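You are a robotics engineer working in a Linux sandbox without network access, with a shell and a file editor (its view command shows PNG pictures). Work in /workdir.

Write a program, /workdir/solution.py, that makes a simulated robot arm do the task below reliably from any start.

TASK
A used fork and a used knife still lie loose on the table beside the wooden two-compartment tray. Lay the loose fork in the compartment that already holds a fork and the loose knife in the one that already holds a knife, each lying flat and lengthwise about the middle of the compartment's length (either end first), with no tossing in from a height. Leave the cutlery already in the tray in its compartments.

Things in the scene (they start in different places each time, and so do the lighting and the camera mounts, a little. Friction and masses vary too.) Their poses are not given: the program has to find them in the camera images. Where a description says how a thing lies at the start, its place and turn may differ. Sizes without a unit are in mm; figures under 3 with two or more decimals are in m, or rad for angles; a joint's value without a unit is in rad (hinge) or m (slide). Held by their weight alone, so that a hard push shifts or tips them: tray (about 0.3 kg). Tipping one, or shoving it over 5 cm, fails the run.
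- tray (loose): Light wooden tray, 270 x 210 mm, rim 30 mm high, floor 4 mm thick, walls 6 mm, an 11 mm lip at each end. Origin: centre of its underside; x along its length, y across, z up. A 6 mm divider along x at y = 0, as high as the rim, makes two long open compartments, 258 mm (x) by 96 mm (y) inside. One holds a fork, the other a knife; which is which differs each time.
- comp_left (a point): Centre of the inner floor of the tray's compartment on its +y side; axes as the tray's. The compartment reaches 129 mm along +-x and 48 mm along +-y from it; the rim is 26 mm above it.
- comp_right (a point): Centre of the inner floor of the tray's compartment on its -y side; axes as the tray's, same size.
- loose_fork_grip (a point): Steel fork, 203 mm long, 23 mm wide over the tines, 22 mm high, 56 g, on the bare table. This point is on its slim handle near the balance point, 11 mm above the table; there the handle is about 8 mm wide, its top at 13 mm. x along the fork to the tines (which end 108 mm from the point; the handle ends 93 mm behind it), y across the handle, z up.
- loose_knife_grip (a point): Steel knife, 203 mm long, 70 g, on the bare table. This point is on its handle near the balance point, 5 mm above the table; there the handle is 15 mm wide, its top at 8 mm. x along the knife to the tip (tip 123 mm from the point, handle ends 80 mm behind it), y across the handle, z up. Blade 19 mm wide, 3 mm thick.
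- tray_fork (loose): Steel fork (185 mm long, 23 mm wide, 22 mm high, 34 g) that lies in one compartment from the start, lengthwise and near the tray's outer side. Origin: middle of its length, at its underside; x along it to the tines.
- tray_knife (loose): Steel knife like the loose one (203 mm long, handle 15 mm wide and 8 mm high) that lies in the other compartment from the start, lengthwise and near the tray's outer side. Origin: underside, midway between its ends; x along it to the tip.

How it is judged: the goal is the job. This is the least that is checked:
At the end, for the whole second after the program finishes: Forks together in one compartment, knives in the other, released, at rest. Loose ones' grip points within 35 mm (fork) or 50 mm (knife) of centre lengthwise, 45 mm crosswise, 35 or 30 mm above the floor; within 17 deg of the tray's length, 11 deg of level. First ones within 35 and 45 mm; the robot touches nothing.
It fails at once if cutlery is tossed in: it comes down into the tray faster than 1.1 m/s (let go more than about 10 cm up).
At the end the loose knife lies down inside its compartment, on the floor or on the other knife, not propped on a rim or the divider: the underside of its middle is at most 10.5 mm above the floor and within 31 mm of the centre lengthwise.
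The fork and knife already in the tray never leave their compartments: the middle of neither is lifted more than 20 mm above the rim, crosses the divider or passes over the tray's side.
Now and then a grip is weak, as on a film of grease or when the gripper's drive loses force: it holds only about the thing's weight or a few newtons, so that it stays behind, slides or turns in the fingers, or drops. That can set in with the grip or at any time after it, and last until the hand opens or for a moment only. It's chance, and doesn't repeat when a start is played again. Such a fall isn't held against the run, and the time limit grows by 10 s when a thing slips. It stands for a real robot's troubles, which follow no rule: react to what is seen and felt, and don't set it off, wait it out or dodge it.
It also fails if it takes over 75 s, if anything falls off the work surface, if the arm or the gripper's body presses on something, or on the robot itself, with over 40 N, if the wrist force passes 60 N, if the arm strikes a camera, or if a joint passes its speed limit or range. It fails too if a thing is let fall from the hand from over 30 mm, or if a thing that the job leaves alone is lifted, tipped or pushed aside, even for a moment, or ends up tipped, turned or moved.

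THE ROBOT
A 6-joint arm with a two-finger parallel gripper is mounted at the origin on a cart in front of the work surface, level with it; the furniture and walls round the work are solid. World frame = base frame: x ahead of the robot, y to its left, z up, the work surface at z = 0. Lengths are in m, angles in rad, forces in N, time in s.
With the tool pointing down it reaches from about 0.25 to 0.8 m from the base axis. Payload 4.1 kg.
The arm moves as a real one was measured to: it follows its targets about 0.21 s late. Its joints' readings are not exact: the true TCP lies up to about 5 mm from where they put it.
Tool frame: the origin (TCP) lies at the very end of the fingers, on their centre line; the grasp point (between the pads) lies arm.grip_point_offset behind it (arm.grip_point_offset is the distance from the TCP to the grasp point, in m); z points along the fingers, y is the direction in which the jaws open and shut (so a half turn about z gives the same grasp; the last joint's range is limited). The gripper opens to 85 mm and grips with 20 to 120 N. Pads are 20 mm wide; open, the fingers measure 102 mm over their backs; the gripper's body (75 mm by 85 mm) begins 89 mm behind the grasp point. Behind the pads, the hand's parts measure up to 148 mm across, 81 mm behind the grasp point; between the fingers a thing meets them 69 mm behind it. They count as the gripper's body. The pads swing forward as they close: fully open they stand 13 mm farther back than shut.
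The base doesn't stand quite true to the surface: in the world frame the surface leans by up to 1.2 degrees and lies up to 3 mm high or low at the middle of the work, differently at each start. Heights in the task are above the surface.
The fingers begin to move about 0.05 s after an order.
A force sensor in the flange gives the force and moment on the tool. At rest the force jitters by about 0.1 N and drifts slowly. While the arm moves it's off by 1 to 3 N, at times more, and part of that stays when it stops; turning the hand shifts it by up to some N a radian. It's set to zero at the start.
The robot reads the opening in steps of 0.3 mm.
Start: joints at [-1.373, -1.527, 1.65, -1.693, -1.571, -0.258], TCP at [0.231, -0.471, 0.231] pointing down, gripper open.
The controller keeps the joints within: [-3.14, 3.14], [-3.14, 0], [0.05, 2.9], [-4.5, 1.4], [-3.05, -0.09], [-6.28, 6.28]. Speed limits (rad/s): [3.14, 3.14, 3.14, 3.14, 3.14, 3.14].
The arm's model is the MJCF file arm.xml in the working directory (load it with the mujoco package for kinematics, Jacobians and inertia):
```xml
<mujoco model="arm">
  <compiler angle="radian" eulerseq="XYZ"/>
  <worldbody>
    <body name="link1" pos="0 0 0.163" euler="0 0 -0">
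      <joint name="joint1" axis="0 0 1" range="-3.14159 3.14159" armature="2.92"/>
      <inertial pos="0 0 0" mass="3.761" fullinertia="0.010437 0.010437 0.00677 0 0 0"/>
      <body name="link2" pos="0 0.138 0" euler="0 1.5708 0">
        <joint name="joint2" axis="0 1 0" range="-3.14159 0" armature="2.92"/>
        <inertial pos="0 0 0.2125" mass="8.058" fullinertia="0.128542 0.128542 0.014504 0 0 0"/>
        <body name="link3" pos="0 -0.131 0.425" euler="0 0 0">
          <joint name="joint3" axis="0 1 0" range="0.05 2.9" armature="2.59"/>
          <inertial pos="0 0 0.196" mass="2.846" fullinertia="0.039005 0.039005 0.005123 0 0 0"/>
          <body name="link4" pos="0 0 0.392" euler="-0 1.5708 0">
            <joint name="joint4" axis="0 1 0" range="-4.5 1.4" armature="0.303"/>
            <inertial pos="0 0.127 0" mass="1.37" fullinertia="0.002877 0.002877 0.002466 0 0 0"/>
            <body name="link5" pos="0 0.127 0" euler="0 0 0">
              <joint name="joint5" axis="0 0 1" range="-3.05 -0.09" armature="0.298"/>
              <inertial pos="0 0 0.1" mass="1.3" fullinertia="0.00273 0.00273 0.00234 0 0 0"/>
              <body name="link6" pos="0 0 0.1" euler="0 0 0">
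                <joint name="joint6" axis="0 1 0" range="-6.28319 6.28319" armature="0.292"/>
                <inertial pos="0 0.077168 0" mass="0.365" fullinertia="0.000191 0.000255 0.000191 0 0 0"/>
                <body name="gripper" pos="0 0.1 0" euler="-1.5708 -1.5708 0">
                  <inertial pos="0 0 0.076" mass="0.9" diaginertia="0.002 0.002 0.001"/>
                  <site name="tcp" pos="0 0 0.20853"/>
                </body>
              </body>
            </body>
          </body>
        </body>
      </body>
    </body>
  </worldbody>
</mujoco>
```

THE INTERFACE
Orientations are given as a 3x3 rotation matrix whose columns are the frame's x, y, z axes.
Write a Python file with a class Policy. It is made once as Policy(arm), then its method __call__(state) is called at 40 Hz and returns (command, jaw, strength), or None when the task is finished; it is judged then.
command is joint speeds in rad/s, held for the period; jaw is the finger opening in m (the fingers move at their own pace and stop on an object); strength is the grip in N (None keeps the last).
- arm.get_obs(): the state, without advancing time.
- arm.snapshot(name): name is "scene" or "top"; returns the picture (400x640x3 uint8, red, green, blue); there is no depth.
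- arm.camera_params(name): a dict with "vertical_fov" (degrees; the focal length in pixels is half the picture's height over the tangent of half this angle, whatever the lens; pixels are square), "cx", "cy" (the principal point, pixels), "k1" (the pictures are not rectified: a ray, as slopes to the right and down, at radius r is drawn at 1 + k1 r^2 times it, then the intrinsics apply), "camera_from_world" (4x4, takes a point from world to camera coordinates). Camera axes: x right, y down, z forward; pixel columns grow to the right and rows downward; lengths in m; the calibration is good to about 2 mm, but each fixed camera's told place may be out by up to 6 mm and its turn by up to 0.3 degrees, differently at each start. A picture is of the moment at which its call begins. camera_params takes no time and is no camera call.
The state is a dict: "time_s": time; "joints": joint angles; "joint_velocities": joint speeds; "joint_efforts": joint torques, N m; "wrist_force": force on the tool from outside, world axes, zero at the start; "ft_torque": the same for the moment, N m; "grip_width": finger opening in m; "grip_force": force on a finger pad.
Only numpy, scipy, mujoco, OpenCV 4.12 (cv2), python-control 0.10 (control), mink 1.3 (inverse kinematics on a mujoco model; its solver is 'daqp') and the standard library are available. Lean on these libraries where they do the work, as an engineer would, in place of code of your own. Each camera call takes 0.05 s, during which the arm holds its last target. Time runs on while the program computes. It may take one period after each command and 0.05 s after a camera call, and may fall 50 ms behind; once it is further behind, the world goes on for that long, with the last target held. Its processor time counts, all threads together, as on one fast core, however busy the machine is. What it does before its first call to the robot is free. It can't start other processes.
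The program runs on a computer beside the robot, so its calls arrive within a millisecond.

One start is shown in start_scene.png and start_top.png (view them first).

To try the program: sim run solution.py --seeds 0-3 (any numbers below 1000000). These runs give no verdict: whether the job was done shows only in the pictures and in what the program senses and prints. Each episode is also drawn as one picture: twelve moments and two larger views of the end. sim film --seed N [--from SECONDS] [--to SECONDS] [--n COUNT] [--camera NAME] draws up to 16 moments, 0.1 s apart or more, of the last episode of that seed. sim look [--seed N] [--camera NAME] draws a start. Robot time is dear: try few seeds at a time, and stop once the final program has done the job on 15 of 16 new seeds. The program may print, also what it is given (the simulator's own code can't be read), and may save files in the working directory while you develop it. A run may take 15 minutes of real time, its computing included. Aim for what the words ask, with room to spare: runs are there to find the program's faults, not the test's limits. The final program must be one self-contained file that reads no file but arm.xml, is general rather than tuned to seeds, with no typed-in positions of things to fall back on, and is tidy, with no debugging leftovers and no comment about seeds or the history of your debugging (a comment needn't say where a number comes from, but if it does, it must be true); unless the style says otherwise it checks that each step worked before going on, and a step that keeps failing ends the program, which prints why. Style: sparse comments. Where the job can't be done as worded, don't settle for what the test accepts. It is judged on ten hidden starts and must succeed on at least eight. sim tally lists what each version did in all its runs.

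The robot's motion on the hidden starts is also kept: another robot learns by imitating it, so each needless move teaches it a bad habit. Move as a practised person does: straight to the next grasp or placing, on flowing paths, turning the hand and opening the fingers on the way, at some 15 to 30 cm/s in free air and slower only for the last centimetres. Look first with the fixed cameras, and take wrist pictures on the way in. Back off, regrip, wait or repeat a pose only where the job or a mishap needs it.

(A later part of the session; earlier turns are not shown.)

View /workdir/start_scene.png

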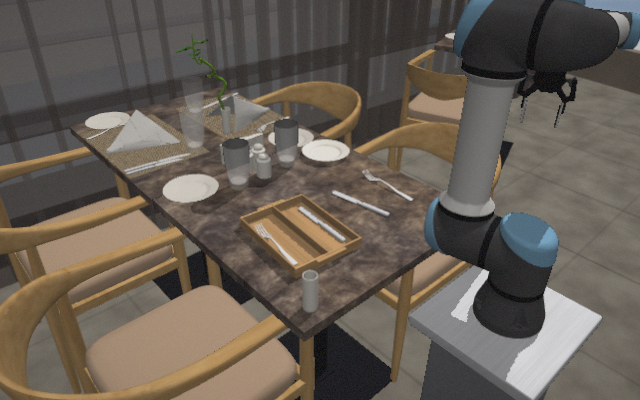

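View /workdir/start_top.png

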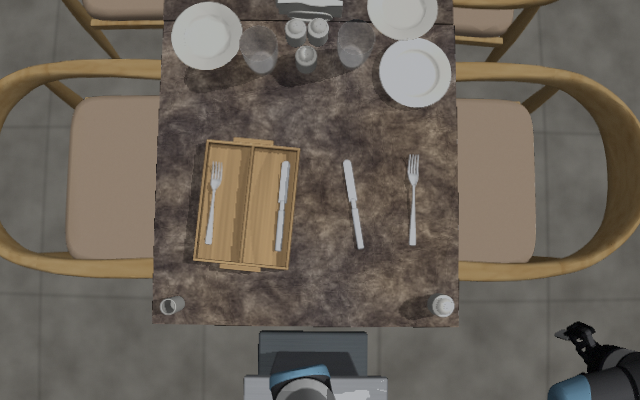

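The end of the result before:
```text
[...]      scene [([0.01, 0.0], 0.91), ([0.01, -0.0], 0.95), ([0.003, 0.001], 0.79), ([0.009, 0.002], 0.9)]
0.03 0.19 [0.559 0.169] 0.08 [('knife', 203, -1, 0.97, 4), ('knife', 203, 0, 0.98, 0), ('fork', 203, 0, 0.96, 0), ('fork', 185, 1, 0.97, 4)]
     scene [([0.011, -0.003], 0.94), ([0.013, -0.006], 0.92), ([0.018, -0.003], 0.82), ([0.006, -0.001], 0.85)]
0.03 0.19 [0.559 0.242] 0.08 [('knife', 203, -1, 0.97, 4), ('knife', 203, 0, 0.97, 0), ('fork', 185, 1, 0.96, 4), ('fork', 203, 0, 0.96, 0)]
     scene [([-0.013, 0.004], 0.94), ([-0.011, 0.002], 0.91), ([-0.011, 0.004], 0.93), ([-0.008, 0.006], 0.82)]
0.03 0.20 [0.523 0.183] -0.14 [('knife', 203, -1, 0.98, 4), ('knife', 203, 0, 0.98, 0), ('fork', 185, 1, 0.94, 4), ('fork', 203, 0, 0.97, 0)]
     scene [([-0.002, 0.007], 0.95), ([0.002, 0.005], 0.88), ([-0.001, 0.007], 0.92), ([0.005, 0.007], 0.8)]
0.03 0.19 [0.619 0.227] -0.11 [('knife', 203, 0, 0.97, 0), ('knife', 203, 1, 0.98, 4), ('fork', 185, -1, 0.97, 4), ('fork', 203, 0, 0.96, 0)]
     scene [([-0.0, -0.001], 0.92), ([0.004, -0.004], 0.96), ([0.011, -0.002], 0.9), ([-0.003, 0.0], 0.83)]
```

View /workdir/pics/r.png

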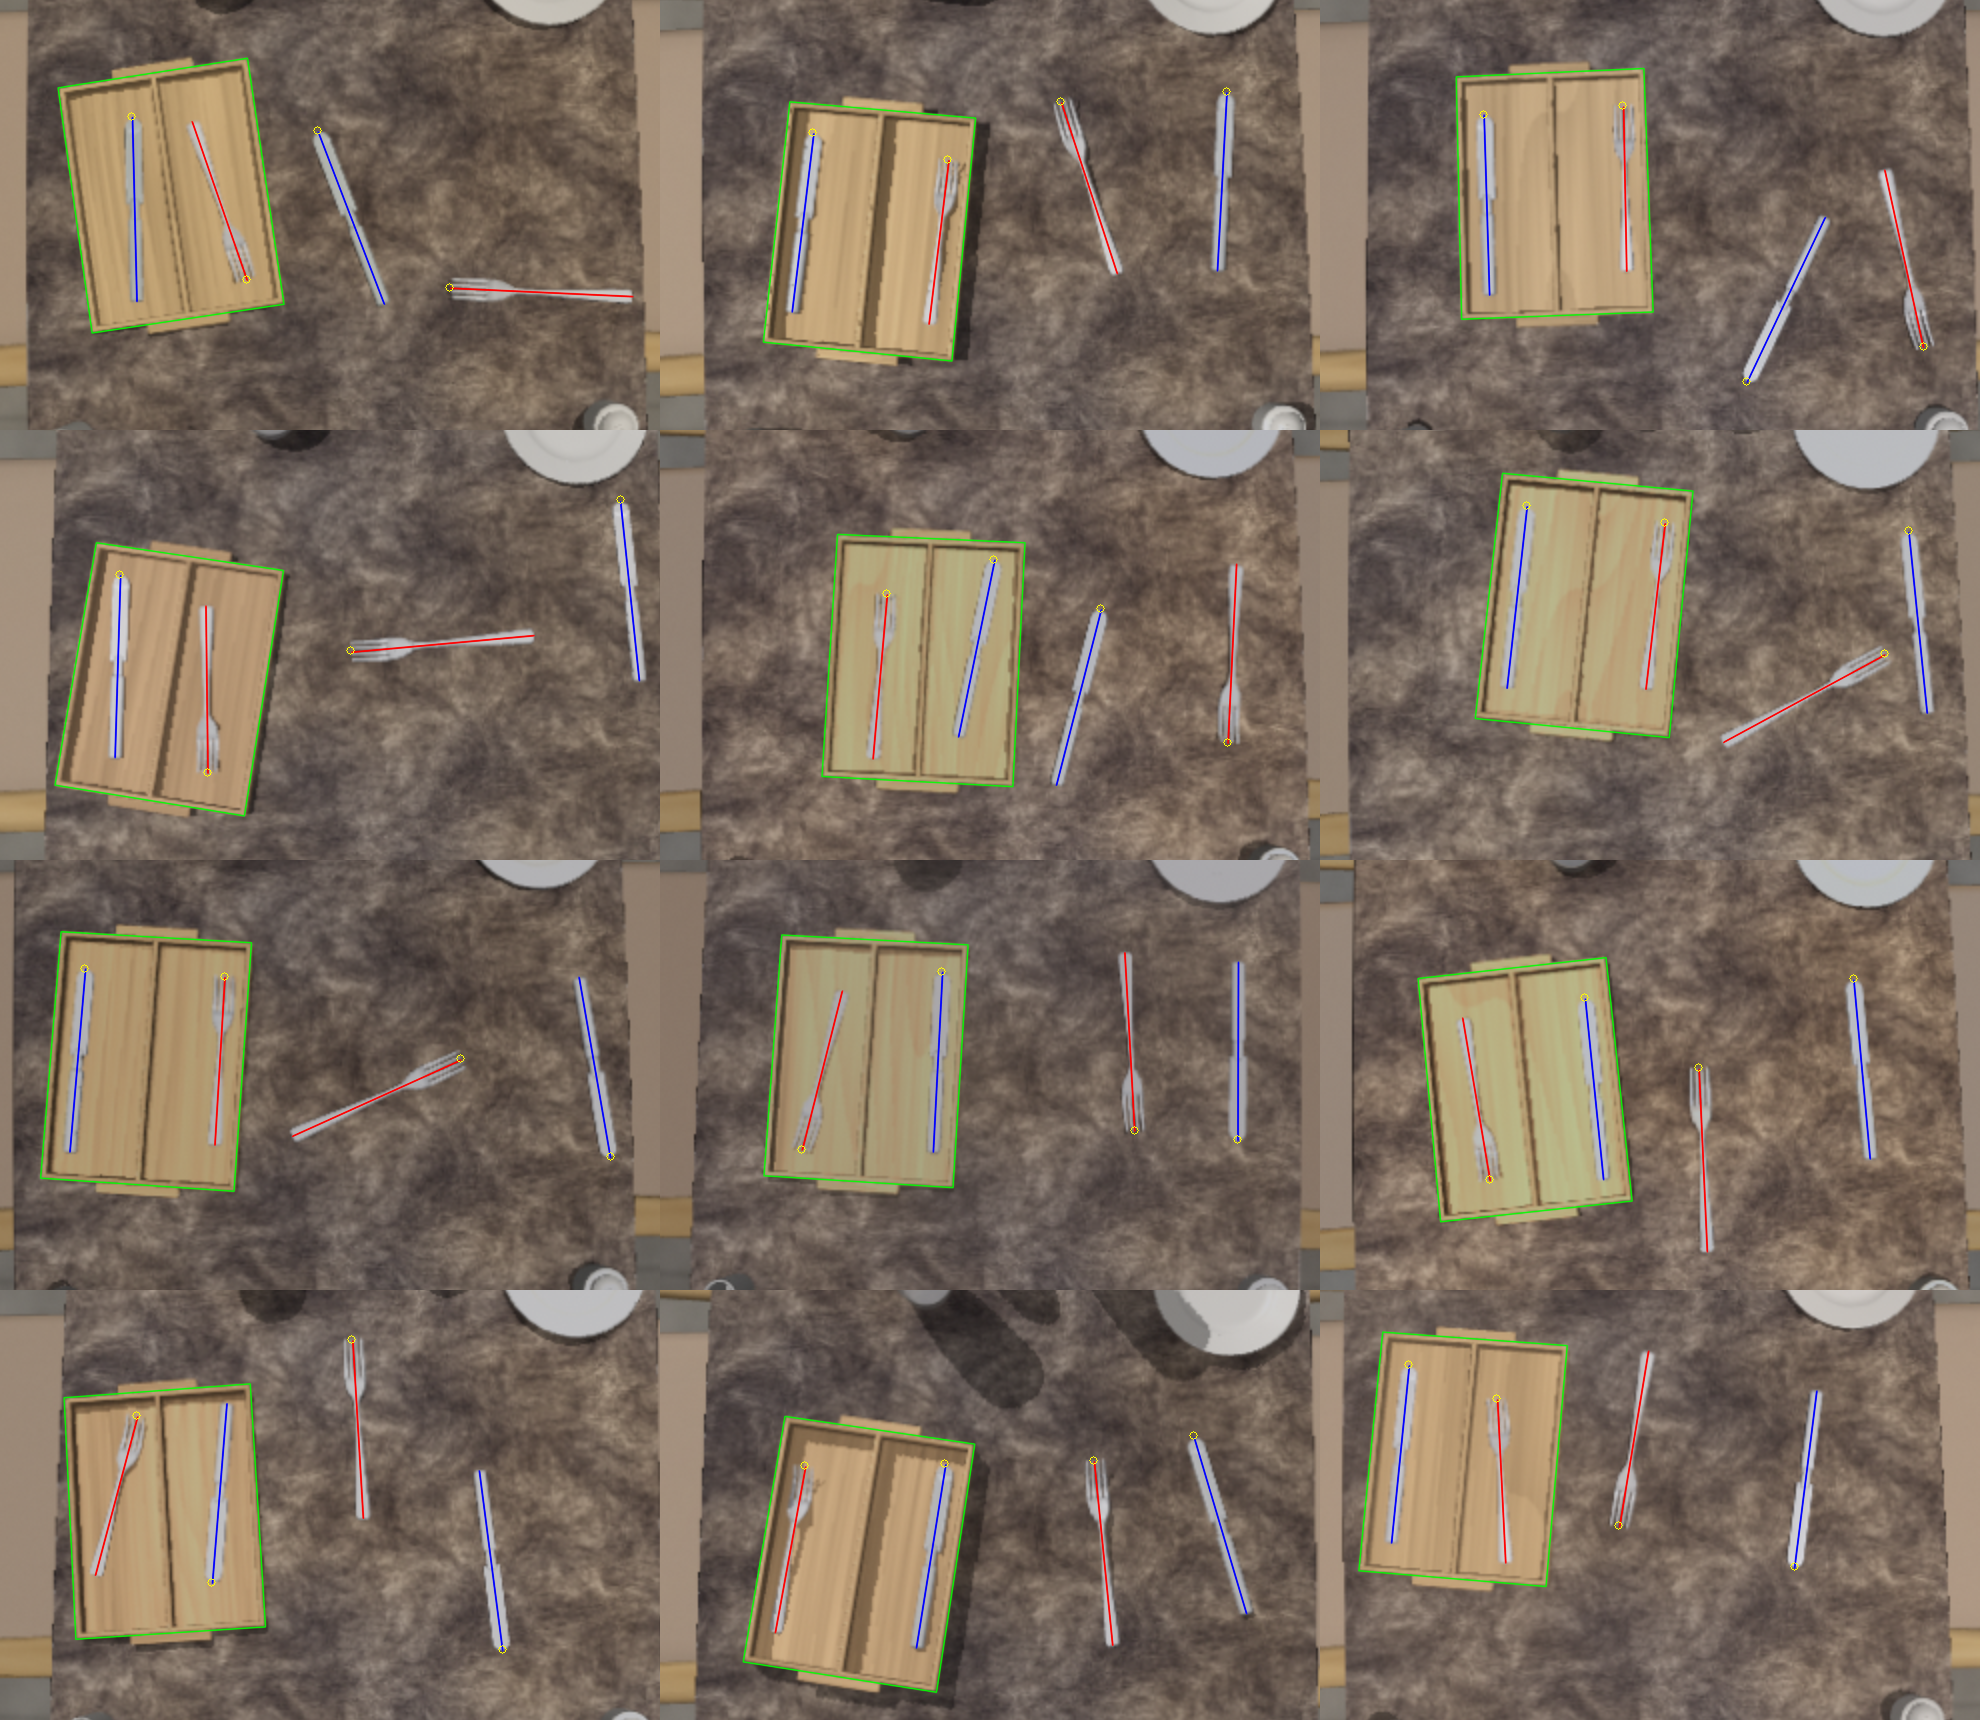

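```bash
cd /workdir; cat > dev/b_probe.py <<'E'

import pickle,time
class Kinematics:
    def __init__(self):
        self.model = mujoco.MjModel.from_xml_path("arm.xml")
        self.data = mujoco.MjData(self.model)
    def pose(self, q):
        self.data.qpos[:] = q
        mujoco.mj_kinematics(self.model, self.data)
        return self.data.site_xpos[0].copy(), self.data.site_xmat[0].reshape(3, 3).copy()
    def solve(self, q, point, yaw):
        c, s = np.cos(yaw), np.sin(yaw)
        goal = np.array([[c, s, 0], [s, -c, 0], [0, 0, -1]])
        jac = np.zeros((6, 6))
        for _ in range(3):
            p, r = self.pose(q)
            mujoco.mj_comPos(self.model, self.data)
            mujoco.mj_jacSite(self.model, self.data, jac[:3], jac[3:], 0)
            error = np.r_[point - p, 0.5 * np.cross(r.T, goal.T).sum(axis=0)]
            q = q + jac.T @ np.linalg.solve(jac @ jac.T + 1e-5 * np.eye(6), error)
        return q
class Policy:
    def __init__(s,arm):
        s.arm=arm;s.k=Kinematics();s.g=s.run();s.log=[];s.pics={};s.jaw=.045
    def __call__(s,st):
        s.st=st
        c=next(s.g,None)
        if c is None:
            pickle.dump((s.log,s.pics),open('/workdir/data/p_%d.pkl'%time.time_ns(),'wb'));return None
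        s.log.append((st,s.p.copy(),s.k.pose(st['joints'])[0],s.q.copy(),s.jaw));return c,s.jaw,40
    def to(s,p,yaw):
        q=s.k.solve(s.q,p,yaw);v=(q-s.q)/DT;s.q=q;s.p=np.array(p);s.yaw=yaw;return v
    def mv(s,p,yaw,T):
        p0,y0=s.p,s.yaw;n=int(T/DT)
        for i in range(1,n+1):
            u=i/n;u=u*u*(3-2*u);yield s.to(p0+(p-p0)*u,y0+(yaw-y0)*u)
    def pic(s,n):s.pics[n]={c:(s.arm.snapshot(c),s.arm.camera_params(c)) for c in('top','scene')};s.pics[n]['tcp']=s.k.pose(s.st['joints'])
    def touch(s):
        F=[]
        for i in range(200):
            F.append(s.st['wrist_force'][2])
            if i>8 and F[-1]-np.median(F[-12:-3])>4:break
            yield s.to(s.p-[0,0,.02*DT],s.yaw)
        z=s.k.pose(s.st['joints'])[0][2];print('touch',z,s.p[2]);return z
    def run(s):
        s.q=s.st['joints'].copy();s.p,R=s.k.pose(s.q);s.yaw=np.arctan2(R[1,0],R[0,0]);print(s.yaw)
        s.pic('start');sh=Shot(*s.pics['start']['top']);tr=find_tray(sh);ps=find_pieces(sh,tr)
        k=[p for p in ps if p.shape is KNIFE and not tr.side(p.xy)][0];r=[p for p in ps if p.shape is KNIFE and tr.side(p.xy)][0]
        g=k.along(KNIFE.grip);y=s.yaw+wrap(k.yaw-s.yaw,np.pi)
        yield from s.mv(np.r_[g,.12],y,2.2);yield from s.mv(np.r_[g,.018],y,.7)
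        z=yield from s.touch()
        yield from s.mv(np.r_[g,z+.003],y,.05);yield from s.mv(s.p,y,.5);s.pic('pre')
        s.jaw=0;yield from s.mv(s.p,y,.8);s.pic('closed')
        yield from s.mv(np.r_[g,.08],y,.6)
        y2=y+wrap(tr.yaw-y,np.pi);c=tr.world(np.array([0,tr.side(r.xy)*.036]))+rot(k.yaw+y2-y)[:,0]*KNIFE.grip
        yield from s.mv(np.r_[c,.08],y2,1.4);yield from s.mv(np.r_[c,.045],y2,.5);yield from s.mv(s.p,y2,.4);s.pic('over')
        z=yield from s.touch()
        yield from s.mv(np.r_[c,z+.001],y2,.05);yield from s.mv(s.p,y2,.4);s.jaw=.025;yield from s.mv(s.p,y2,.5);s.pic('open')
        yield from s.mv(np.r_[c,.1],y2,.6);yield from s.mv(np.r_[c+[0,-.2],.12],y2,1);yield from s.mv(s.p,y2,.3);s.pic('end')
E
cat dev/a_vision.py dev/b_probe.py > dev/probe.py; sim run dev/probe.py --seeds 2-3
cat > dev/pl.py <<'E'
import pickle,glob,numpy as np
np.set_printoptions(linewidth=200,precision=1,suppress=True)
L,P=pickle.load(open(sorted(glob.glob('data/p_*'))[0],'rb'))
for i,(st,p,a,q,j) in enumerate(L):
    if 95<i<235 or i%6==0:print(i,'%.3f'%st['time_s'],p*1e3,a*1e3,st['wrist_force'],j,'%.1f %.1f'%(st['grip_width']*1e3,st['grip_force']))
E
python dev/pl.py
```

```text
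seed 2: ran (15.71 s, 0.23 s of it while the program computed)
  peaks (forces smoothed over 0.04 s; joint_speed as a share of its limit): {'wrist_N': 28.41, 'joint_speed': 0.26}
  printed:
    -1.115000325230996
    touch -0.007938376713637785 -0.012000000000000018
    touch 0.0050714840574964115 0.0009999999999999619
seed 3: ran (15.83 s, 0.21 s of it while the program computed)
  peaks (forces smoothed over 0.04 s; joint_speed as a share of its limit): {'wrist_N': 41.9, 'joint_speed': 0.21}
  printed:
    -1.115000325230996
    touch -0.008435615526807078 -0.012500000000000018
    touch 0.0025172681618747528 -0.0015000000000000382
seed 2 drawn, picture: /workdir/pics/film_14_2.png
seed 3 drawn, picture: /workdir/pics/film_14_3.png
2 run
0 0.000 [ 231.2 -471.3  231.1] [ 231.1 -471.4  231.1] [0. 0. 0.] 0.045 85.4 0.0
6 0.458 [ 235.6 -465.1  229.2] [ 231.3 -471.1  231.1] [-0.3 -0.4 -0.2] 0.045 71.9 0.0
12 0.608 [ 245.9 -450.6  224.6] [ 234.  -467.3  229.8] [-0.7 -0.6  0.2] 0.045 49.5 0.0
18 0.758 [ 261.1 -429.2  217.8] [ 241.7 -456.7  226.5] [-0.9 -0.8 -0.3] 0.045 45.1 0.0
24 0.908 [ 280.3 -402.3  209.3] [ 254.4 -439.1  220.9] [-0.4  0.1 -0.5] 0.045 45.1 0.0
30 1.058 [ 302.5 -371.1  199.5] [ 271.7 -415.4  213.4] [-0.3 -0.  -1.1] 0.045 45.1 0.0
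36 1.208 [ 326.7 -336.9  188.7] [ 292.4 -386.7  204.4] [-0.5 -0.8 -0.3] 0.045 45.1 0.0
42 1.358 [ 352.1 -301.3  177.5] [ 315.6 -354.5  194.2] [-0.7 -1.1  0.6] 0.045 45.1 0.0
48 1.508 [ 377.6 -265.4  166.1] [ 340.4 -320.1  183.2] [-0.9 -0.9 -1. ] 0.045 45.1 0.0
54 1.658 [ 402.4 -230.6  155.2] [ 365.7 -284.7  172. ] [-0.9  0.5  0.2] 0.045 45.1 0.0
60 1.808 [ 425.3 -198.3  145. ] [ 390.6 -249.7  160.9] [-0.  -0.6 -0.8] 0.045 45.1 0.0
66 1.958 [ 445.6 -169.8  136. ] [ 414.1 -216.4  150.5] [ 0.3 -0.9 -0.6] 0.045 45.1 0.0
72 2.108 [ 462.3 -146.4  128.6] [ 435.4 -186.   140.9] [-1.4  0.5  0.2] 0.045 45.1 0.0
78 2.258 [ 474.3 -129.5  123.2] [ 453.5 -160.1  132.8] [ 0.4  0.4 -0.8] 0.045 45.1 0.0
84 2.408 [ 480.8 -120.4  120.4] [ 467.5 -139.8  126.5] [-0.6 -0.   0.6] 0.045 45.1 0.0
90 2.558 [ 481.6 -119.2  116.5] [ 476.5 -126.7  122.4] [-0.7  0.5 -0.2] 0.045 45.1 0.0
96 2.708 [ 481.6 -119.2   93.6] [ 480.3 -121.3  118.1] [-0.7  0.1  0.1] 0.045 45.1 0.0
97 2.733 [ 481.6 -119.2   88.4] [ 480.6 -120.9  116.5] [-0.2  0.3  0.8] 0.045 45.1 0.0
98 2.758 [ 481.6 -119.2   83. ] [ 481.  -120.6  114.6] [-0.5  0.3  1.1] 0.045 45.1 0.0
99 2.783 [ 481.6 -119.2   77.5] [ 481.2 -120.3  112.2] [-0.6 -0.3  0.8] 0.045 45.1 0.0
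100 2.808 [ 481.6 -119.2   71.8] [ 481.4 -120.2  109.5] [-0.4 -0.   0.6] 0.045 45.1 0.0
101 2.833 [ 481.6 -119.2   66.2] [ 481.6 -120.   106.3] [-0.5  0.4  1.1] 0.045 45.1 0.0
102 2.858 [ 481.6 -119.2   60.5] [ 481.7 -119.9  102.7] [-0.4 -0.1  0.7] 0.045 45.1 0.0
103 2.883 [ 481.6 -119.2   55. ] [ 481.8 -119.8   98.9] [-0.9 -0.3  0.4] 0.045 45.1 0.0
104 2.908 [ 481.6 -119.2   49.6] [ 481.9 -119.8   94.6] [-1.2  0.2 -0.6] 0.045 45.1 0.0
105 2.933 [ 481.6 -119.2   44.4] [ 482.  -119.7   90.2] [-0.8  0.2  0.1] 0.045 45.1 0.0
106 2.958 [ 481.6 -119.2   39.6] [ 482.1 -119.7   85.5] [-0.3 -0.1 -0.1] 0.045 45.1 0.0
107 2.983 [ 481.6 -119.2   35. ] [ 482.1 -119.7   80.6] [-0.6 -0.   0. ] 0.045 45.1 0.0
108 3.008 [ 481.6 -119.2   30.9] [ 482.2 -119.6   75.6] [-1.  -0.1 -0.1] 0.045 45.1 0.0
109 3.033 [ 481.6 -119.2   27.2] [ 482.2 -119.6   70.5] [-0.9 -0.2 -0.4] 0.045 45.1 0.0
110 3.058 [ 481.6 -119.2   24.1] [ 482.2 -119.6   65.5] [-1.2 -0.3 -0.3] 0.045 45.1 0.0
111 3.083 [ 481.6 -119.2   21.5] [ 482.2 -119.6   60.5] [-1.8  0.1 -0.9] 0.045 45.1 0.0
112 3.108 [ 481.6 -119.2   19.6] [ 482.2 -119.6   55.5] [-1.4  0.6 -1. ] 0.045 45.1 0.0
113 3.133 [ 481.6 -119.2   18.4] [ 482.2 -119.5   50.8] [-1.1  0.1 -0.6] 0.045 45.1 0.0
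114 3.158 [ 481.6 -119.2   18. ] [ 482.1 -119.5   46.3] [-1.2  0.3 -1.1] 0.045 45.1 0.0
115 3.183 [ 481.6 -119.2   17.5] [ 482.1 -119.5   42. ] [-0.8  0.3 -1. ] 0.045 45.1 0.0
116 3.208 [ 481.6 -119.2   17. ] [ 482.  -119.4   38.1] [-0.8 -0.3 -0.9] 0.045 45.1 0.0
117 3.233 [ 481.6 -119.2   16.5] [ 481.9 -119.4   34.6] [-0.8 -0.4 -1.1] 0.045 45.1 0.0
118 3.258 [ 481.6 -119.2   16. ] [ 481.8 -119.3   31.6] [-0.4  0.  -1. ] 0.045 45.1 0.0
119 3.283 [ 481.6 -119.2   15.5] [ 481.8 -119.3   28.9] [-0.2  0.1 -0.9] 0.045 45.1 0.0
120 3.308 [ 481.6 -119.2   15. ] [ 481.7 -119.2   26.7] [-0.7 -0.2 -0.5] 0.045 45.1 0.0
121 3.333 [ 481.6 -119.2   14.5] [ 481.7 -119.2   24.8] [-0.5 -0.4 -0.6] 0.045 45.1 0.0
122 3.358 [ 481.6 -119.2   14. ] [ 481.7 -119.2   23.1] [-0.7 -0.4 -0.9] 0.045 45.1 0.0
123 3.383 [ 481.6 -119.2   13.5] [ 481.7 -119.2   21.7] [-1.1 -0.1 -0.6] 0.045 45.1 0.0
124 3.408 [ 481.6 -119.2   13. ] [ 481.6 -119.2   20.4] [-0.8 -0.1 -0.4] 0.045 45.1 0.0
125 3.433 [ 481.6 -119.2   12.5] [ 481.7 -119.2   19.4] [-1.1  0.1 -0. ] 0.045 45.1 0.0
126 3.458 [ 481.6 -119.2   12. ] [ 481.7 -119.2   18.5] [-0.9  0.1 -0.3] 0.045 45.1 0.0
127 3.483 [ 481.6 -119.2   11.5] [ 481.7 -119.2   17.6] [-0.4  0.2 -0.2] 0.045 45.1 0.0
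128 3.508 [ 481.6 -119.2   11. ] [ 481.7 -119.2   16.7] [-0.6  0.2 -0. ] 0.045 45.1 0.0
129 3.533 [ 481.6 -119.2   10.5] [ 481.6 -119.2   16. ] [-0.7  0.1 -0.2] 0.045 45.1 0.0
130 3.558 [ 481.6 -119.2   10. ] [ 481.6 -119.2   15.3] [-0.9  0.3  0.1] 0.045 45.1 0.0
131 3.583 [ 481.6 -119.2    9.5] [ 481.6 -119.2   14.6] [-1.1  0.3 -0.3] 0.045 45.1 0.0
132 3.608 [ 481.6 -119.2    9. ] [ 481.6 -119.2   14. ] [-0.9  0.2 -0.3] 0.045 45.1 0.0
133 3.633 [ 481.6 -119.2    8.5] [ 481.6 -119.2   13.4] [-0.6 -0.  -0.6] 0.045 45.1 0.0
134 3.658 [ 481.6 -119.2    8. ] [ 481.6 -119.2   12.8] [-0.9  0.  -0.1] 0.045 45.1 0.0
135 3.683 [ 481.6 -119.2    7.5] [ 481.6 -119.2   12.3] [-0.6 -0.1 -0.1] 0.045 45.1 0.0
136 3.708 [ 481.6 -119.2    7. ] [ 481.6 -119.2   11.7] [-0.9  0.3 -0.2] 0.045 45.1 0.0
137 3.733 [ 481.6 -119.2    6.5] [ 481.6 -119.2   11.2] [-0.7  0.1  0. ] 0.045 45.1 0.0
138 3.758 [ 481.6 -119.2    6. ] [ 481.6 -119.2   10.7] [-0.8  0.3 -0. ] 0.045 45.1 0.0
139 3.783 [ 481.6 -119.2    5.5] [ 481.6 -119.2   10.1] [-0.7  0.1  0.1] 0.045 45.1 0.0
140 3.808 [ 481.6 -119.2    5. ] [ 481.6 -119.2    9.6] [-0.5  0.5 -0.1] 0.045 45.1 0.0
141 3.833 [ 481.6 -119.2    4.5] [ 481.6 -119.2    9.1] [-0.6  0.4 -0.1] 0.045 45.1 0.0
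142 3.858 [ 481.6 -119.2    4. ] [ 481.6 -119.2    8.6] [-1.2  0.5 -0.3] 0.045 45.1 0.0
143 3.883 [ 481.6 -119.2    3.5] [ 481.6 -119.2    8.1] [-0.7  0.4 -0.1] 0.045 45.1 0.0
144 3.908 [ 481.6 -119.2    3. ] [ 481.6 -119.2    7.6] [-0.7  0.5 -0.1] 0.045 45.1 0.0
145 3.933 [ 481.6 -119.2    2.5] [ 481.6 -119.2    7.1] [-0.5  0.4  0.1] 0.045 45.1 0.0
146 3.958 [ 481.6 -119.2    2. ] [ 481.6 -119.2    6.6] [-0.6  0.3 -0. ] 0.045 45.1 0.0
147 3.983 [ 481.6 -119.2    1.5] [ 481.6 -119.2    6.1] [-0.8  0.1 -0. ] 0.045 45.1 0.0
148 4.008 [ 481.6 -119.2    1. ] [ 481.6 -119.2    5.6] [-0.5  0.1  0.1] 0.045 45.1 0.0
149 4.033 [ 481.6 -119.2    0.5] [ 481.6 -119.2    5.1] [-0.6  0.1 -0. ] 0.045 45.1 0.0
150 4.058 [ 481.6 -119.2   -0. ] [ 481.6 -119.2    4.6] [-0.7 -0.1  0.1] 0.045 45.1 0.0
151 4.083 [ 481.6 -119.2   -0.5] [ 481.6 -119.2    4.1] [-1.   0.3  0.1] 0.045 45.1 0.0
152 4.108 [ 481.6 -119.2   -1. ] [ 481.6 -119.2    3.6] [-0.8  0.1  0.3] 0.045 45.1 0.0
153 4.133 [ 481.6 -119.2   -1.5] [ 481.6 -119.2    3.1] [-0.6  0.  -0. ] 0.045 45.1 0.0
154 4.158 [ 481.6 -119.2   -2. ] [ 481.6 -119.2    2.6] [-0.5 -0.  -0. ] 0.045 45.1 0.0
155 4.183 [ 481.6 -119.2   -2.5] [ 481.6 -119.2    2.1] [-0.6  0.4 -0.4] 0.045 45.1 0.0
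156 4.208 [ 481.6 -119.2   -3. ] [ 481.6 -119.2    1.6] [-0.5  0.3  0. ] 0.045 45.1 0.0
157 4.233 [ 481.6 -119.2   -3.5] [ 481.6 -119.2    1.1] [-0.6  0.2  0.1] 0.045 45.1 0.0
158 4.258 [ 481.6 -119.2   -4. ] [ 481.6 -119.2    0.6] [-0.5  0.2  0. ] 0.045 45.1 0.0
159 4.283 [ 481.6 -119.2   -4.5] [ 481.6 -119.2    0.1] [-0.8  0.3  0.1] 0.045 45.1 0.0
160 4.308 [ 481.6 -119.2   -5. ] [ 481.6 -119.2   -0.4] [-0.7 -0.1  0. ] 0.045 45.1 0.0
161 4.333 [ 481.6 -119.2   -5.5] [ 481.6 -119.2   -0.9] [-1.2 -0.2 -0.4] 0.045 45.1 0.0
162 4.358 [ 481.6 -119.2   -6. ] [ 481.6 -119.2   -1.4] [-0.8 -0.4 -0. ] 0.045 45.1 0.0
163 4.383 [ 481.6 -119.2   -6.5] [ 481.6 -119.2   -1.9] [-1.1 -0.2  0. ] 0.045 45.1 0.0
164 4.408 [ 481.6 -119.2   -7. ] [ 481.6 -119.2   -2.4] [-0.9  0.2 -0.1] 0.045 45.1 0.0
165 4.433 [ 481.6 -119.2   -7.5] [ 481.6 -119.2   -2.9] [-1.  -0.   0.2] 0.045 45.1 0.0
166 4.458 [ 481.6 -119.2   -8. ] [ 481.6 -119.2   -3.4] [-1.3  0.1  0.2] 0.045 45.1 0.0
167 4.483 [ 481.6 -119.2   -8.5] [ 481.6 -119.2   -3.9] [-0.9  0.3  0.3] 0.045 45.1 0.0
168 4.508 [ 481.6 -119.2   -9. ] [ 481.6 -119.2   -4.4] [-0.9  0.2  0.2] 0.045 45.1 0.0
169 4.533 [ 481.6 -119.2   -9.5] [ 481.6 -119.2   -4.9] [-1.1  0.1 -0. ] 0.045 45.1 0.0
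170 4.558 [ 481.6 -119.2  -10. ] [ 481.6 -119.2   -5.4] [-0.9  0.2 -0.2] 0.045 45.1 0.0
171 4.583 [ 481.6 -119.2  -10.5] [ 481.6 -119.2   -5.9] [-0.8  0.1  0.2] 0.045 45.1 0.0
172 4.608 [ 481.6 -119.2  -11. ] [ 481.6 -119.2   -6.4] [-0.6  0.2  0.2] 0.045 45.1 0.0
173 4.633 [ 481.6 -119.2  -11.5] [ 481.6 -119.2   -6.9] [-0.9  0.4 -0. ] 0.045 45.1 0.0
174 4.658 [ 481.6 -119.2  -12. ] [ 481.6 -119.2   -7.4] [-0.8  0.4  0.1] 0.045 45.1 0.0
175 4.683 [ 481.6 -119.2  -12.5] [ 481.6 -119.2   -7.9] [-0.7  0.3 -0. ] 0.045 45.1 0.0
176 4.708 [ 481.6 -119.2   -9. ] [ 481.6 -119.2   -8.4] [-3.   2.2 10.8] 0.045 45.1 6.3
177 4.733 [ 481.6 -119.2   -5.4] [ 481.8 -119.1   -8.7] [-13.3   6.2  31.2] 0.045 45.1 15.8
178 4.758 [ 481.6 -119.2   -5.4] [ 481.9 -119.1   -8.8] [-19.3   8.5  43.5] 0.045 45.1 22.1
179 4.783 [ 481.6 -119.2   -5.4] [ 482.  -119.1   -8.8] [-21.    8.3  45.7] 0.045 45.1 23.1
180 4.808 [ 481.6 -119.2   -5.4] [ 481.9 -119.1   -8.7] [-16.6   6.2  32.7] 0.045 45.1 16.5
181 4.833 [ 481.6 -119.2   -5.4] [ 481.8 -119.1   -8.5] [-9.5  3.3 14.9] 0.045 45.1 7.6
182 4.858 [ 481.6 -119.2   -5.4] [ 481.7 -119.1   -8.3] [-3.3  1.   2.5] 0.045 45.1 1.3
183 4.883 [ 481.6 -119.2   -5.4] [ 481.7 -119.2   -8. ] [-1.   0.3 -0.2] 0.045 45.1 0.0
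184 4.908 [ 481.6 -119.2   -5.4] [ 481.7 -119.2   -7.7] [-1.1  0.6 -0.4] 0.045 45.1 0.0
185 4.933 [ 481.6 -119.2   -5.4] [ 481.7 -119.2   -7.4] [-0.8  0.3 -0.4] 0.045 45.1 0.0
186 4.958 [ 481.6 -119.2   -5.4] [ 481.7 -119.2   -7.1] [-0.9  0.2 -0.4] 0.045 45.1 0.0
187 4.983 [ 481.6 -119.2   -5.4] [ 481.7 -119.2   -6.8] [-1.1  0.4 -0.6] 0.045 45.1 0.0
188 5.008 [ 481.6 -119.2   -5.4] [ 481.7 -119.2   -6.5] [-0.9  0.1 -0.4] 0.045 45.1 0.0
189 5.033 [ 481.6 -119.2   -5.4] [ 481.7 -119.2   -6.3] [-0.7  0.3 -0.7] 0.045 45.1 0.0
190 5.058 [ 481.6 -119.2   -5.4] [ 481.7 -119.2   -6.1] [-0.7  0.1 -0.4] 0.045 45.1 0.0
191 5.083 [ 481.6 -119.2   -5.4] [ 481.7 -119.2   -6. ] [-0.6 -0.1 -0.4] 0.045 45.1 0.0
192 5.108 [ 481.6 -119.2   -5.4] [ 481.7 -119.2   -5.9] [-0.7 -0.2 -0.4] 0.045 45.1 0.0
193 5.133 [ 481.6 -119.2   -5.4] [ 481.7 -119.2   -5.8] [-0.5  0.  -0.5] 0.045 45.1 0.0
194 5.158 [ 481.6 -119.2   -5.4] [ 481.6 -119.2   -5.7] [-0.6 -0.  -0.6] 0.045 45.1 0.0
195 5.183 [ 481.6 -119.2   -5.4] [ 481.6 -119.2   -5.7] [-0.6  0.3 -0.7] 0.045 45.1 0.0
196 5.208 [ 481.6 -119.2   -5.4] [ 481.6 -119.2   -5.6] [-0.8  0.1 -0.7] 0.045 45.1 0.0
197 5.233 [ 481.6 -119.2   -5.4] [ 481.7 -119.2   -5.6] [-0.6  0.3 -0.6] 0.045 45.1 0.0
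198 5.258 [ 481.6 -119.2   -5.4] [ 481.7 -119.2   -5.5] [-0.6  0.2 -0.5] 0 45.1 0.0
199 5.383 [ 481.6 -119.2   -5.4] [ 481.6 -119.2   -5.5] [-0.5  0.2 -0.7] 0 45.1 0.0
200 5.408 [ 481.6 -119.2   -5.4] [ 481.6 -119.2   -5.5] [-0.5  0.3 -0.8] 0 45.1 0.0
201 5.433 [ 481.6 -119.2   -5.4] [ 481.6 -119.2   -5.5] [-0.6  0.3 -0.7] 0 42.7 0.0
202 5.458 [ 481.6 -119.2   -5.4] [ 481.6 -119.2   -5.4] [-0.6  0.1 -0.6] 0 39.0 0.0
203 5.483 [ 481.6 -119.2   -5.4] [ 481.6 -119.2   -5.4] [-0.6  0.1 -0.7] 0 35.3 0.0
204 5.508 [ 481.6 -119.2   -5.4] [ 481.6 -119.2   -5.4] [-0.6  0.1 -0.7] 0 31.5 0.0
205 5.533 [ 481.6 -119.2   -5.4] [ 481.6 -119.2   -5.4] [-0.5  0.4 -0.7] 0 27.8 0.0
206 5.558 [ 481.6 -119.2   -5.4] [ 481.6 -119.2   -5.4] [-0.5  0.4 -0.7] 0 24.1 0.0
207 5.583 [ 481.6 -119.2   -5.4] [ 481.6 -119.2   -5.4] [-0.5  0.3 -0.7] 0 20.3 0.0
208 5.608 [ 481.6 -119.2   -5.4] [ 481.6 -119.1   -5.4] [-0.7 -0.3 -0.6] 0 16.6 0.0
209 5.633 [ 481.6 -119.2   -5.4] [ 481.7 -119.2   -5.4] [-3.3  1.  11.3] 0 13.2 21.3
210 5.658 [ 481.6 -119.2   -5.4] [ 481.8 -119.3   -5.2] [-1.1  0.3  4.2] 0 11.2 42.4
211 5.683 [ 481.6 -119.2   -5.4] [ 481.8 -119.3   -5.2] [-1.3  0.5  3.7] 0 11.2 42.5
212 5.708 [ 481.6 -119.2   -5.4] [ 481.8 -119.3   -5.2] [-1.2  0.6  4. ] 0 11.2 42.5
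213 5.733 [ 481.6 -119.2   -5.4] [ 481.8 -119.3   -5.2] [-1.3  0.5  4.2] 0 11.2 42.5
214 5.758 [ 481.6 -119.2   -5.4] [ 481.8 -119.3   -5.2] [-1.1  0.7  4. ] 0 11.2 42.5
215 5.783 [ 481.6 -119.2   -5.4] [ 481.8 -119.3   -5.2] [-1.1  0.5  3.9] 0 11.2 42.5
216 5.808 [ 481.6 -119.2   -5.4] [ 481.8 -119.3   -5.2] [-1.3  0.5  4. ] 0 11.2 42.5
217 5.833 [ 481.6 -119.2   -5.4] [ 481.8 -119.3   -5.2] [-1.1  0.4  3.9] 0 11.2 42.5
218 5.858 [ 481.6 -119.2   -5.4] [ 481.8 -119.3   -5.2] [-1.1  0.5  3.9] 0 11.2 42.5
219 5.883 [ 481.6 -119.2   -5.4] [ 481.8 -119.3   -5.2] [-1.1  0.7  3.9] 0 11.2 42.5
220 5.908 [ 481.6 -119.2   -5.4] [ 481.8 -119.3   -5.2] [-1.1  0.5  3.9] 0 11.2 42.5
221 5.933 [ 481.6 -119.2   -5.4] [ 481.8 -119.3   -5.2] [-1.   0.7  3.9] 0 11.2 42.5
222 5.958 [ 481.6 -119.2   -5.4] [ 481.8 -119.3   -5.2] [-1.3  0.5  4. ] 0 11.2 42.5
223 5.983 [ 481.6 -119.2   -5.4] [ 481.8 -119.3   -5.2] [-1.2  0.7  4.2] 0 11.2 42.5
224 6.008 [ 481.6 -119.2   -5.4] [ 481.8 -119.3   -5.2] [-1.2  0.6  3.9] 0 11.2 42.5
225 6.033 [ 481.6 -119.2   -5.4] [ 481.8 -119.3   -5.2] [-1.1  0.6  4.1] 0 11.2 42.5
226 6.058 [ 481.6 -119.2   -5.4] [ 481.8 -119.3   -5.2] [-1.3  0.5  4.1] 0 11.2 42.5
227 6.083 [ 481.6 -119.2   -5.4] [ 481.8 -119.3   -5.2] [-1.4  0.5  3.8] 0 11.2 42.5
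228 6.108 [ 481.6 -119.2   -5.4] [ 481.8 -119.3   -5.2] [-1.3  0.5  4.1] 0 11.2 42.5
229 6.133 [ 481.6 -119.2   -5.4] [ 481.8 -119.3   -5.2] [-1.1  0.6  4.1] 0 11.2 42.5
230 6.158 [ 481.6 -119.2   -5. ] [ 481.8 -119.3   -5.2] [-1.   0.5  3.9] 0 11.2 42.5
231 6.283 [ 481.6 -119.2   -3.6] [ 481.8 -119.3   -5.2] [-1.   0.5  3.8] 0 11.2 42.5
232 6.308 [ 481.6 -119.2   -1.5] [ 481.8 -119.3   -5.2] [-1.2  0.6  4.1] 0 11.2 42.5
233 6.333 [ 481.6 -119.2    1.4] [ 481.8 -119.3   -5.1] [-0.6  0.2  2.4] 0 11.2 42.4
234 6.358 [ 481.6 -119.2    4.9] [ 481.8 -119.2   -5.1] [-0.3  0.2 -0.8] 0 11.2 42.1
240 6.508 [ 481.6 -119.2   34.5] [ 481.4 -119.     1. ] [-0.8 -0.  -1.7] 0 11.2 42.1
246 6.658 [ 481.6 -119.2   65.6] [ 481.7 -119.2   21.8] [-0.7  1.1 -1.9] 0 11.2 42.1
252 6.808 [ 481.6 -119.2   80. ] [ 482.2 -119.5   49.9] [-0.5  0.3 -0.7] 0 11.2 42.1
258 6.958 [ 485.6 -109.1   80. ] [ 482.3 -119.2   70.3] [-0.8  0.2 -0.3] 0 11.2 42.1
264 7.108 [496.4 -82.2  80. ] [ 484.5 -112.9   77.4] [-0.7 -0.8 -0.9] 0 11.2 42.1
270 7.258 [512.  -43.2  80. ] [492.3 -93.6  79.3] [-1.1 -1.  -1.3] 0 11.2 42.1
276 7.408 [530.6   3.4  80. ] [505.5 -61.5  79.9] [-1.  -0.5 -1.6] 0 11.2 42.1
282 7.558 [550.3  52.7  80. ] [522.7 -20.   80.1] [-0.3 -1.  -1.1] 0 11.2 42.1
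288 7.708 [569.2 100.   80. ] [541.7  26.6  80.2] [-1.2 -0.5 -0.9] 0 11.2 42.1
294 7.858 [585.4 140.7  80. ] [560.7  74.   80.3] [-1.6 -0.9 -0.7] 0 11.2 42.1
300 8.008 [597.1 169.9  80. ] [577.8 117.4  80.3] [-0.8  0.1 -0.6] 0 11.2 42.1
306 8.158 [602.4 183.1  80. ] [591.  152.   80.2] [-1.2  0.3 -1. ] 0 11.2 42.1
312 8.308 [602.5 183.4  74.5] [598.8 173.1  80. ] [-1.2  0.6 -0.3] 0 11.2 42.1
318 8.458 [602.5 183.4  59.9] [601.6 180.7  76.6] [-1.3  0.2 -0.2] 0 11.2 42.1
324 8.608 [602.5 183.4  47.1] [602.4 182.7  66.1] [-0.9  0.1 -0.7] 0 11.2 42.1
330 8.758 [602.5 183.4  45. ] [602.4 183.2  53.8] [-1.2  0.4 -1.2] 0 11.2 42.1
336 8.908 [602.5 183.4  45. ] [602.4 183.3  47.4] [-1.4  0.  -1.1] 0 11.2 42.1
342 9.058 [602.5 183.4  45. ] [602.4 183.4  45.5] [-1.2  0.3 -0.9] 0 11.2 42.1
348 9.308 [602.5 183.4  42.5] [602.5 183.4  44.9] [-1.5  0.1 -0.5] 0 11.2 42.1
354 9.458 [602.5 183.4  39.5] [602.5 183.4  43.4] [-1.5  0.  -0.5] 0 11.2 42.1
360 9.608 [602.5 183.4  36.5] [602.5 183.4  40.9] [-1.4 -0.1 -0.5] 0 11.2 42.1
366 9.758 [602.5 183.4  33.5] [602.5 183.4  38. ] [-1.1  0.1 -0.3] 0 11.2 42.1
372 9.908 [602.5 183.4  30.5] [602.5 183.4  35. ] [-1.2 -0.  -0.3] 0 11.2 42.1
378 10.058 [602.5 183.4  27.5] [602.5 183.4  32. ] [-1.3  0.4 -0.7] 0 11.2 42.1
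384 10.208 [602.5 183.4  24.5] [602.5 183.4  29. ] [-1.2 -0.  -0.6] 0 11.2 42.1
390 10.358 [602.5 183.4  21.5] [602.5 183.4  26. ] [-1.4 -0.3 -0.7] 0 11.2 42.1
396 10.508 [602.5 183.4  18.5] [602.5 183.4  23. ] [-1.5  0.1 -0.4] 0 11.2 42.1
402 10.658 [602.5 183.4  15.5] [602.5 183.4  20. ] [-1.2  0.  -0.8] 0 11.2 42.1
408 10.808 [602.5 183.4  12.5] [602.5 183.4  17. ] [-1.3  0.2 -0.7] 0 11.2 42.1
414 10.958 [602.5 183.4   9.5] [602.5 183.4  14. ] [-1.4  0.2 -0.5] 0 11.2 42.1
420 11.108 [602.5 183.4   6.5] [602.5 183.4  11. ] [-1.2  0.  -0.7] 0 11.2 42.1
426 11.258 [602.5 183.4   3.5] [602.5 183.4   8. ] [-1.2  0.  -0.9] 0 11.2 42.1
432 11.408 [602.5 183.4   0.5] [602.5 183.4   5. ] [-1.2  0.3 -0.7] 0 11.2 42.1
438 11.558 [602.5 183.4   3.5] [602.7 183.4   2.3] [-5.3 -0.3 15.3] 0 11.2 43.5
444 11.708 [602.5 183.4   3.5] [603.1 183.4   2.6] [-0.7  0.6  2.7] 0 11.2 42.3
450 11.858 [602.5 183.4   3.5] [602.5 183.4   3. ] [-1.2  0.  -1.1] 0 11.2 42.1
456 12.008 [602.5 183.4   3.5] [602.5 183.4   3.3] [-1.2  0.  -1. ] 0.025 11.2 42.1
462 12.158 [602.5 183.4   3.5] [602.5 183.4   3.5] [-1.2  0.1 -0.6] 0.025 24.7 0.0
468 12.308 [602.5 183.4   3.5] [602.5 183.4   3.5] [-1.   0.2 -0.5] 0.025 25.1 0.0
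474 12.458 [602.5 183.4   3.5] [602.5 183.4   3.5] [-1.2  0.  -0.5] 0.025 25.1 0.0
480 12.708 [602.5 183.4  19.8] [602.4 183.4   3.9] [-1.2  0.3 -1.1] 0.025 25.1 0.0
486 12.858 [602.5 183.4  54.9] [602.3 183.3  13.5] [-1.5  0.2 -2. ] 0.025 25.1 0.0
492 13.008 [602.5 183.4  88.3] [602.8 183.4  39.4] [-0.9  0.4 -0.8] 0.025 25.1 0.0
498 13.158 [602.5 183.  100. ] [603.2 183.4  71.1] [-1.1  0.3 -0.2] 0.025 25.1 0.0
504 13.308 [602.5 167.1 101.6] [603.1 182.7  91.4] [-1.6  0.6  0.4] 0.025 25.1 0.0
510 13.458 [602.5 133.7 105. ] [602.7 173.   98.8] [-0.8  1.2 -0.1] 0.025 25.1 0.0
516 13.608 [602.5  90.9 109.3] [602.9 148.  103. ] [-1.5  0.8 -1.5] 0.025 25.1 0.0
522 13.758 [602.5  46.7 113.7] [603.2 111.  107.1] [-1.8 -0.1  0.4] 0.025 25.1 0.0
528 13.908 [602.5   9.2 117.4] [603.5  68.9 111.5] [-0.7 -0.  -0.6] 0.025 25.1 0.0
534 14.058 [602.5 -13.4 119.7] [603.4  29.5 115.4] [-3.  -0.   0.2] 0.025 25.1 0.0
540 14.208 [602.5 -16.6 120. ] [603.1   0.8 118.3] [-1.6 -0.9 -0.2] 0.025 25.1 0.0
546 14.358 [602.5 -16.6 120. ] [602.7 -11.9 119.5] [-1.2 -0.2 -0.3] 0.025 25.1 0.0
```

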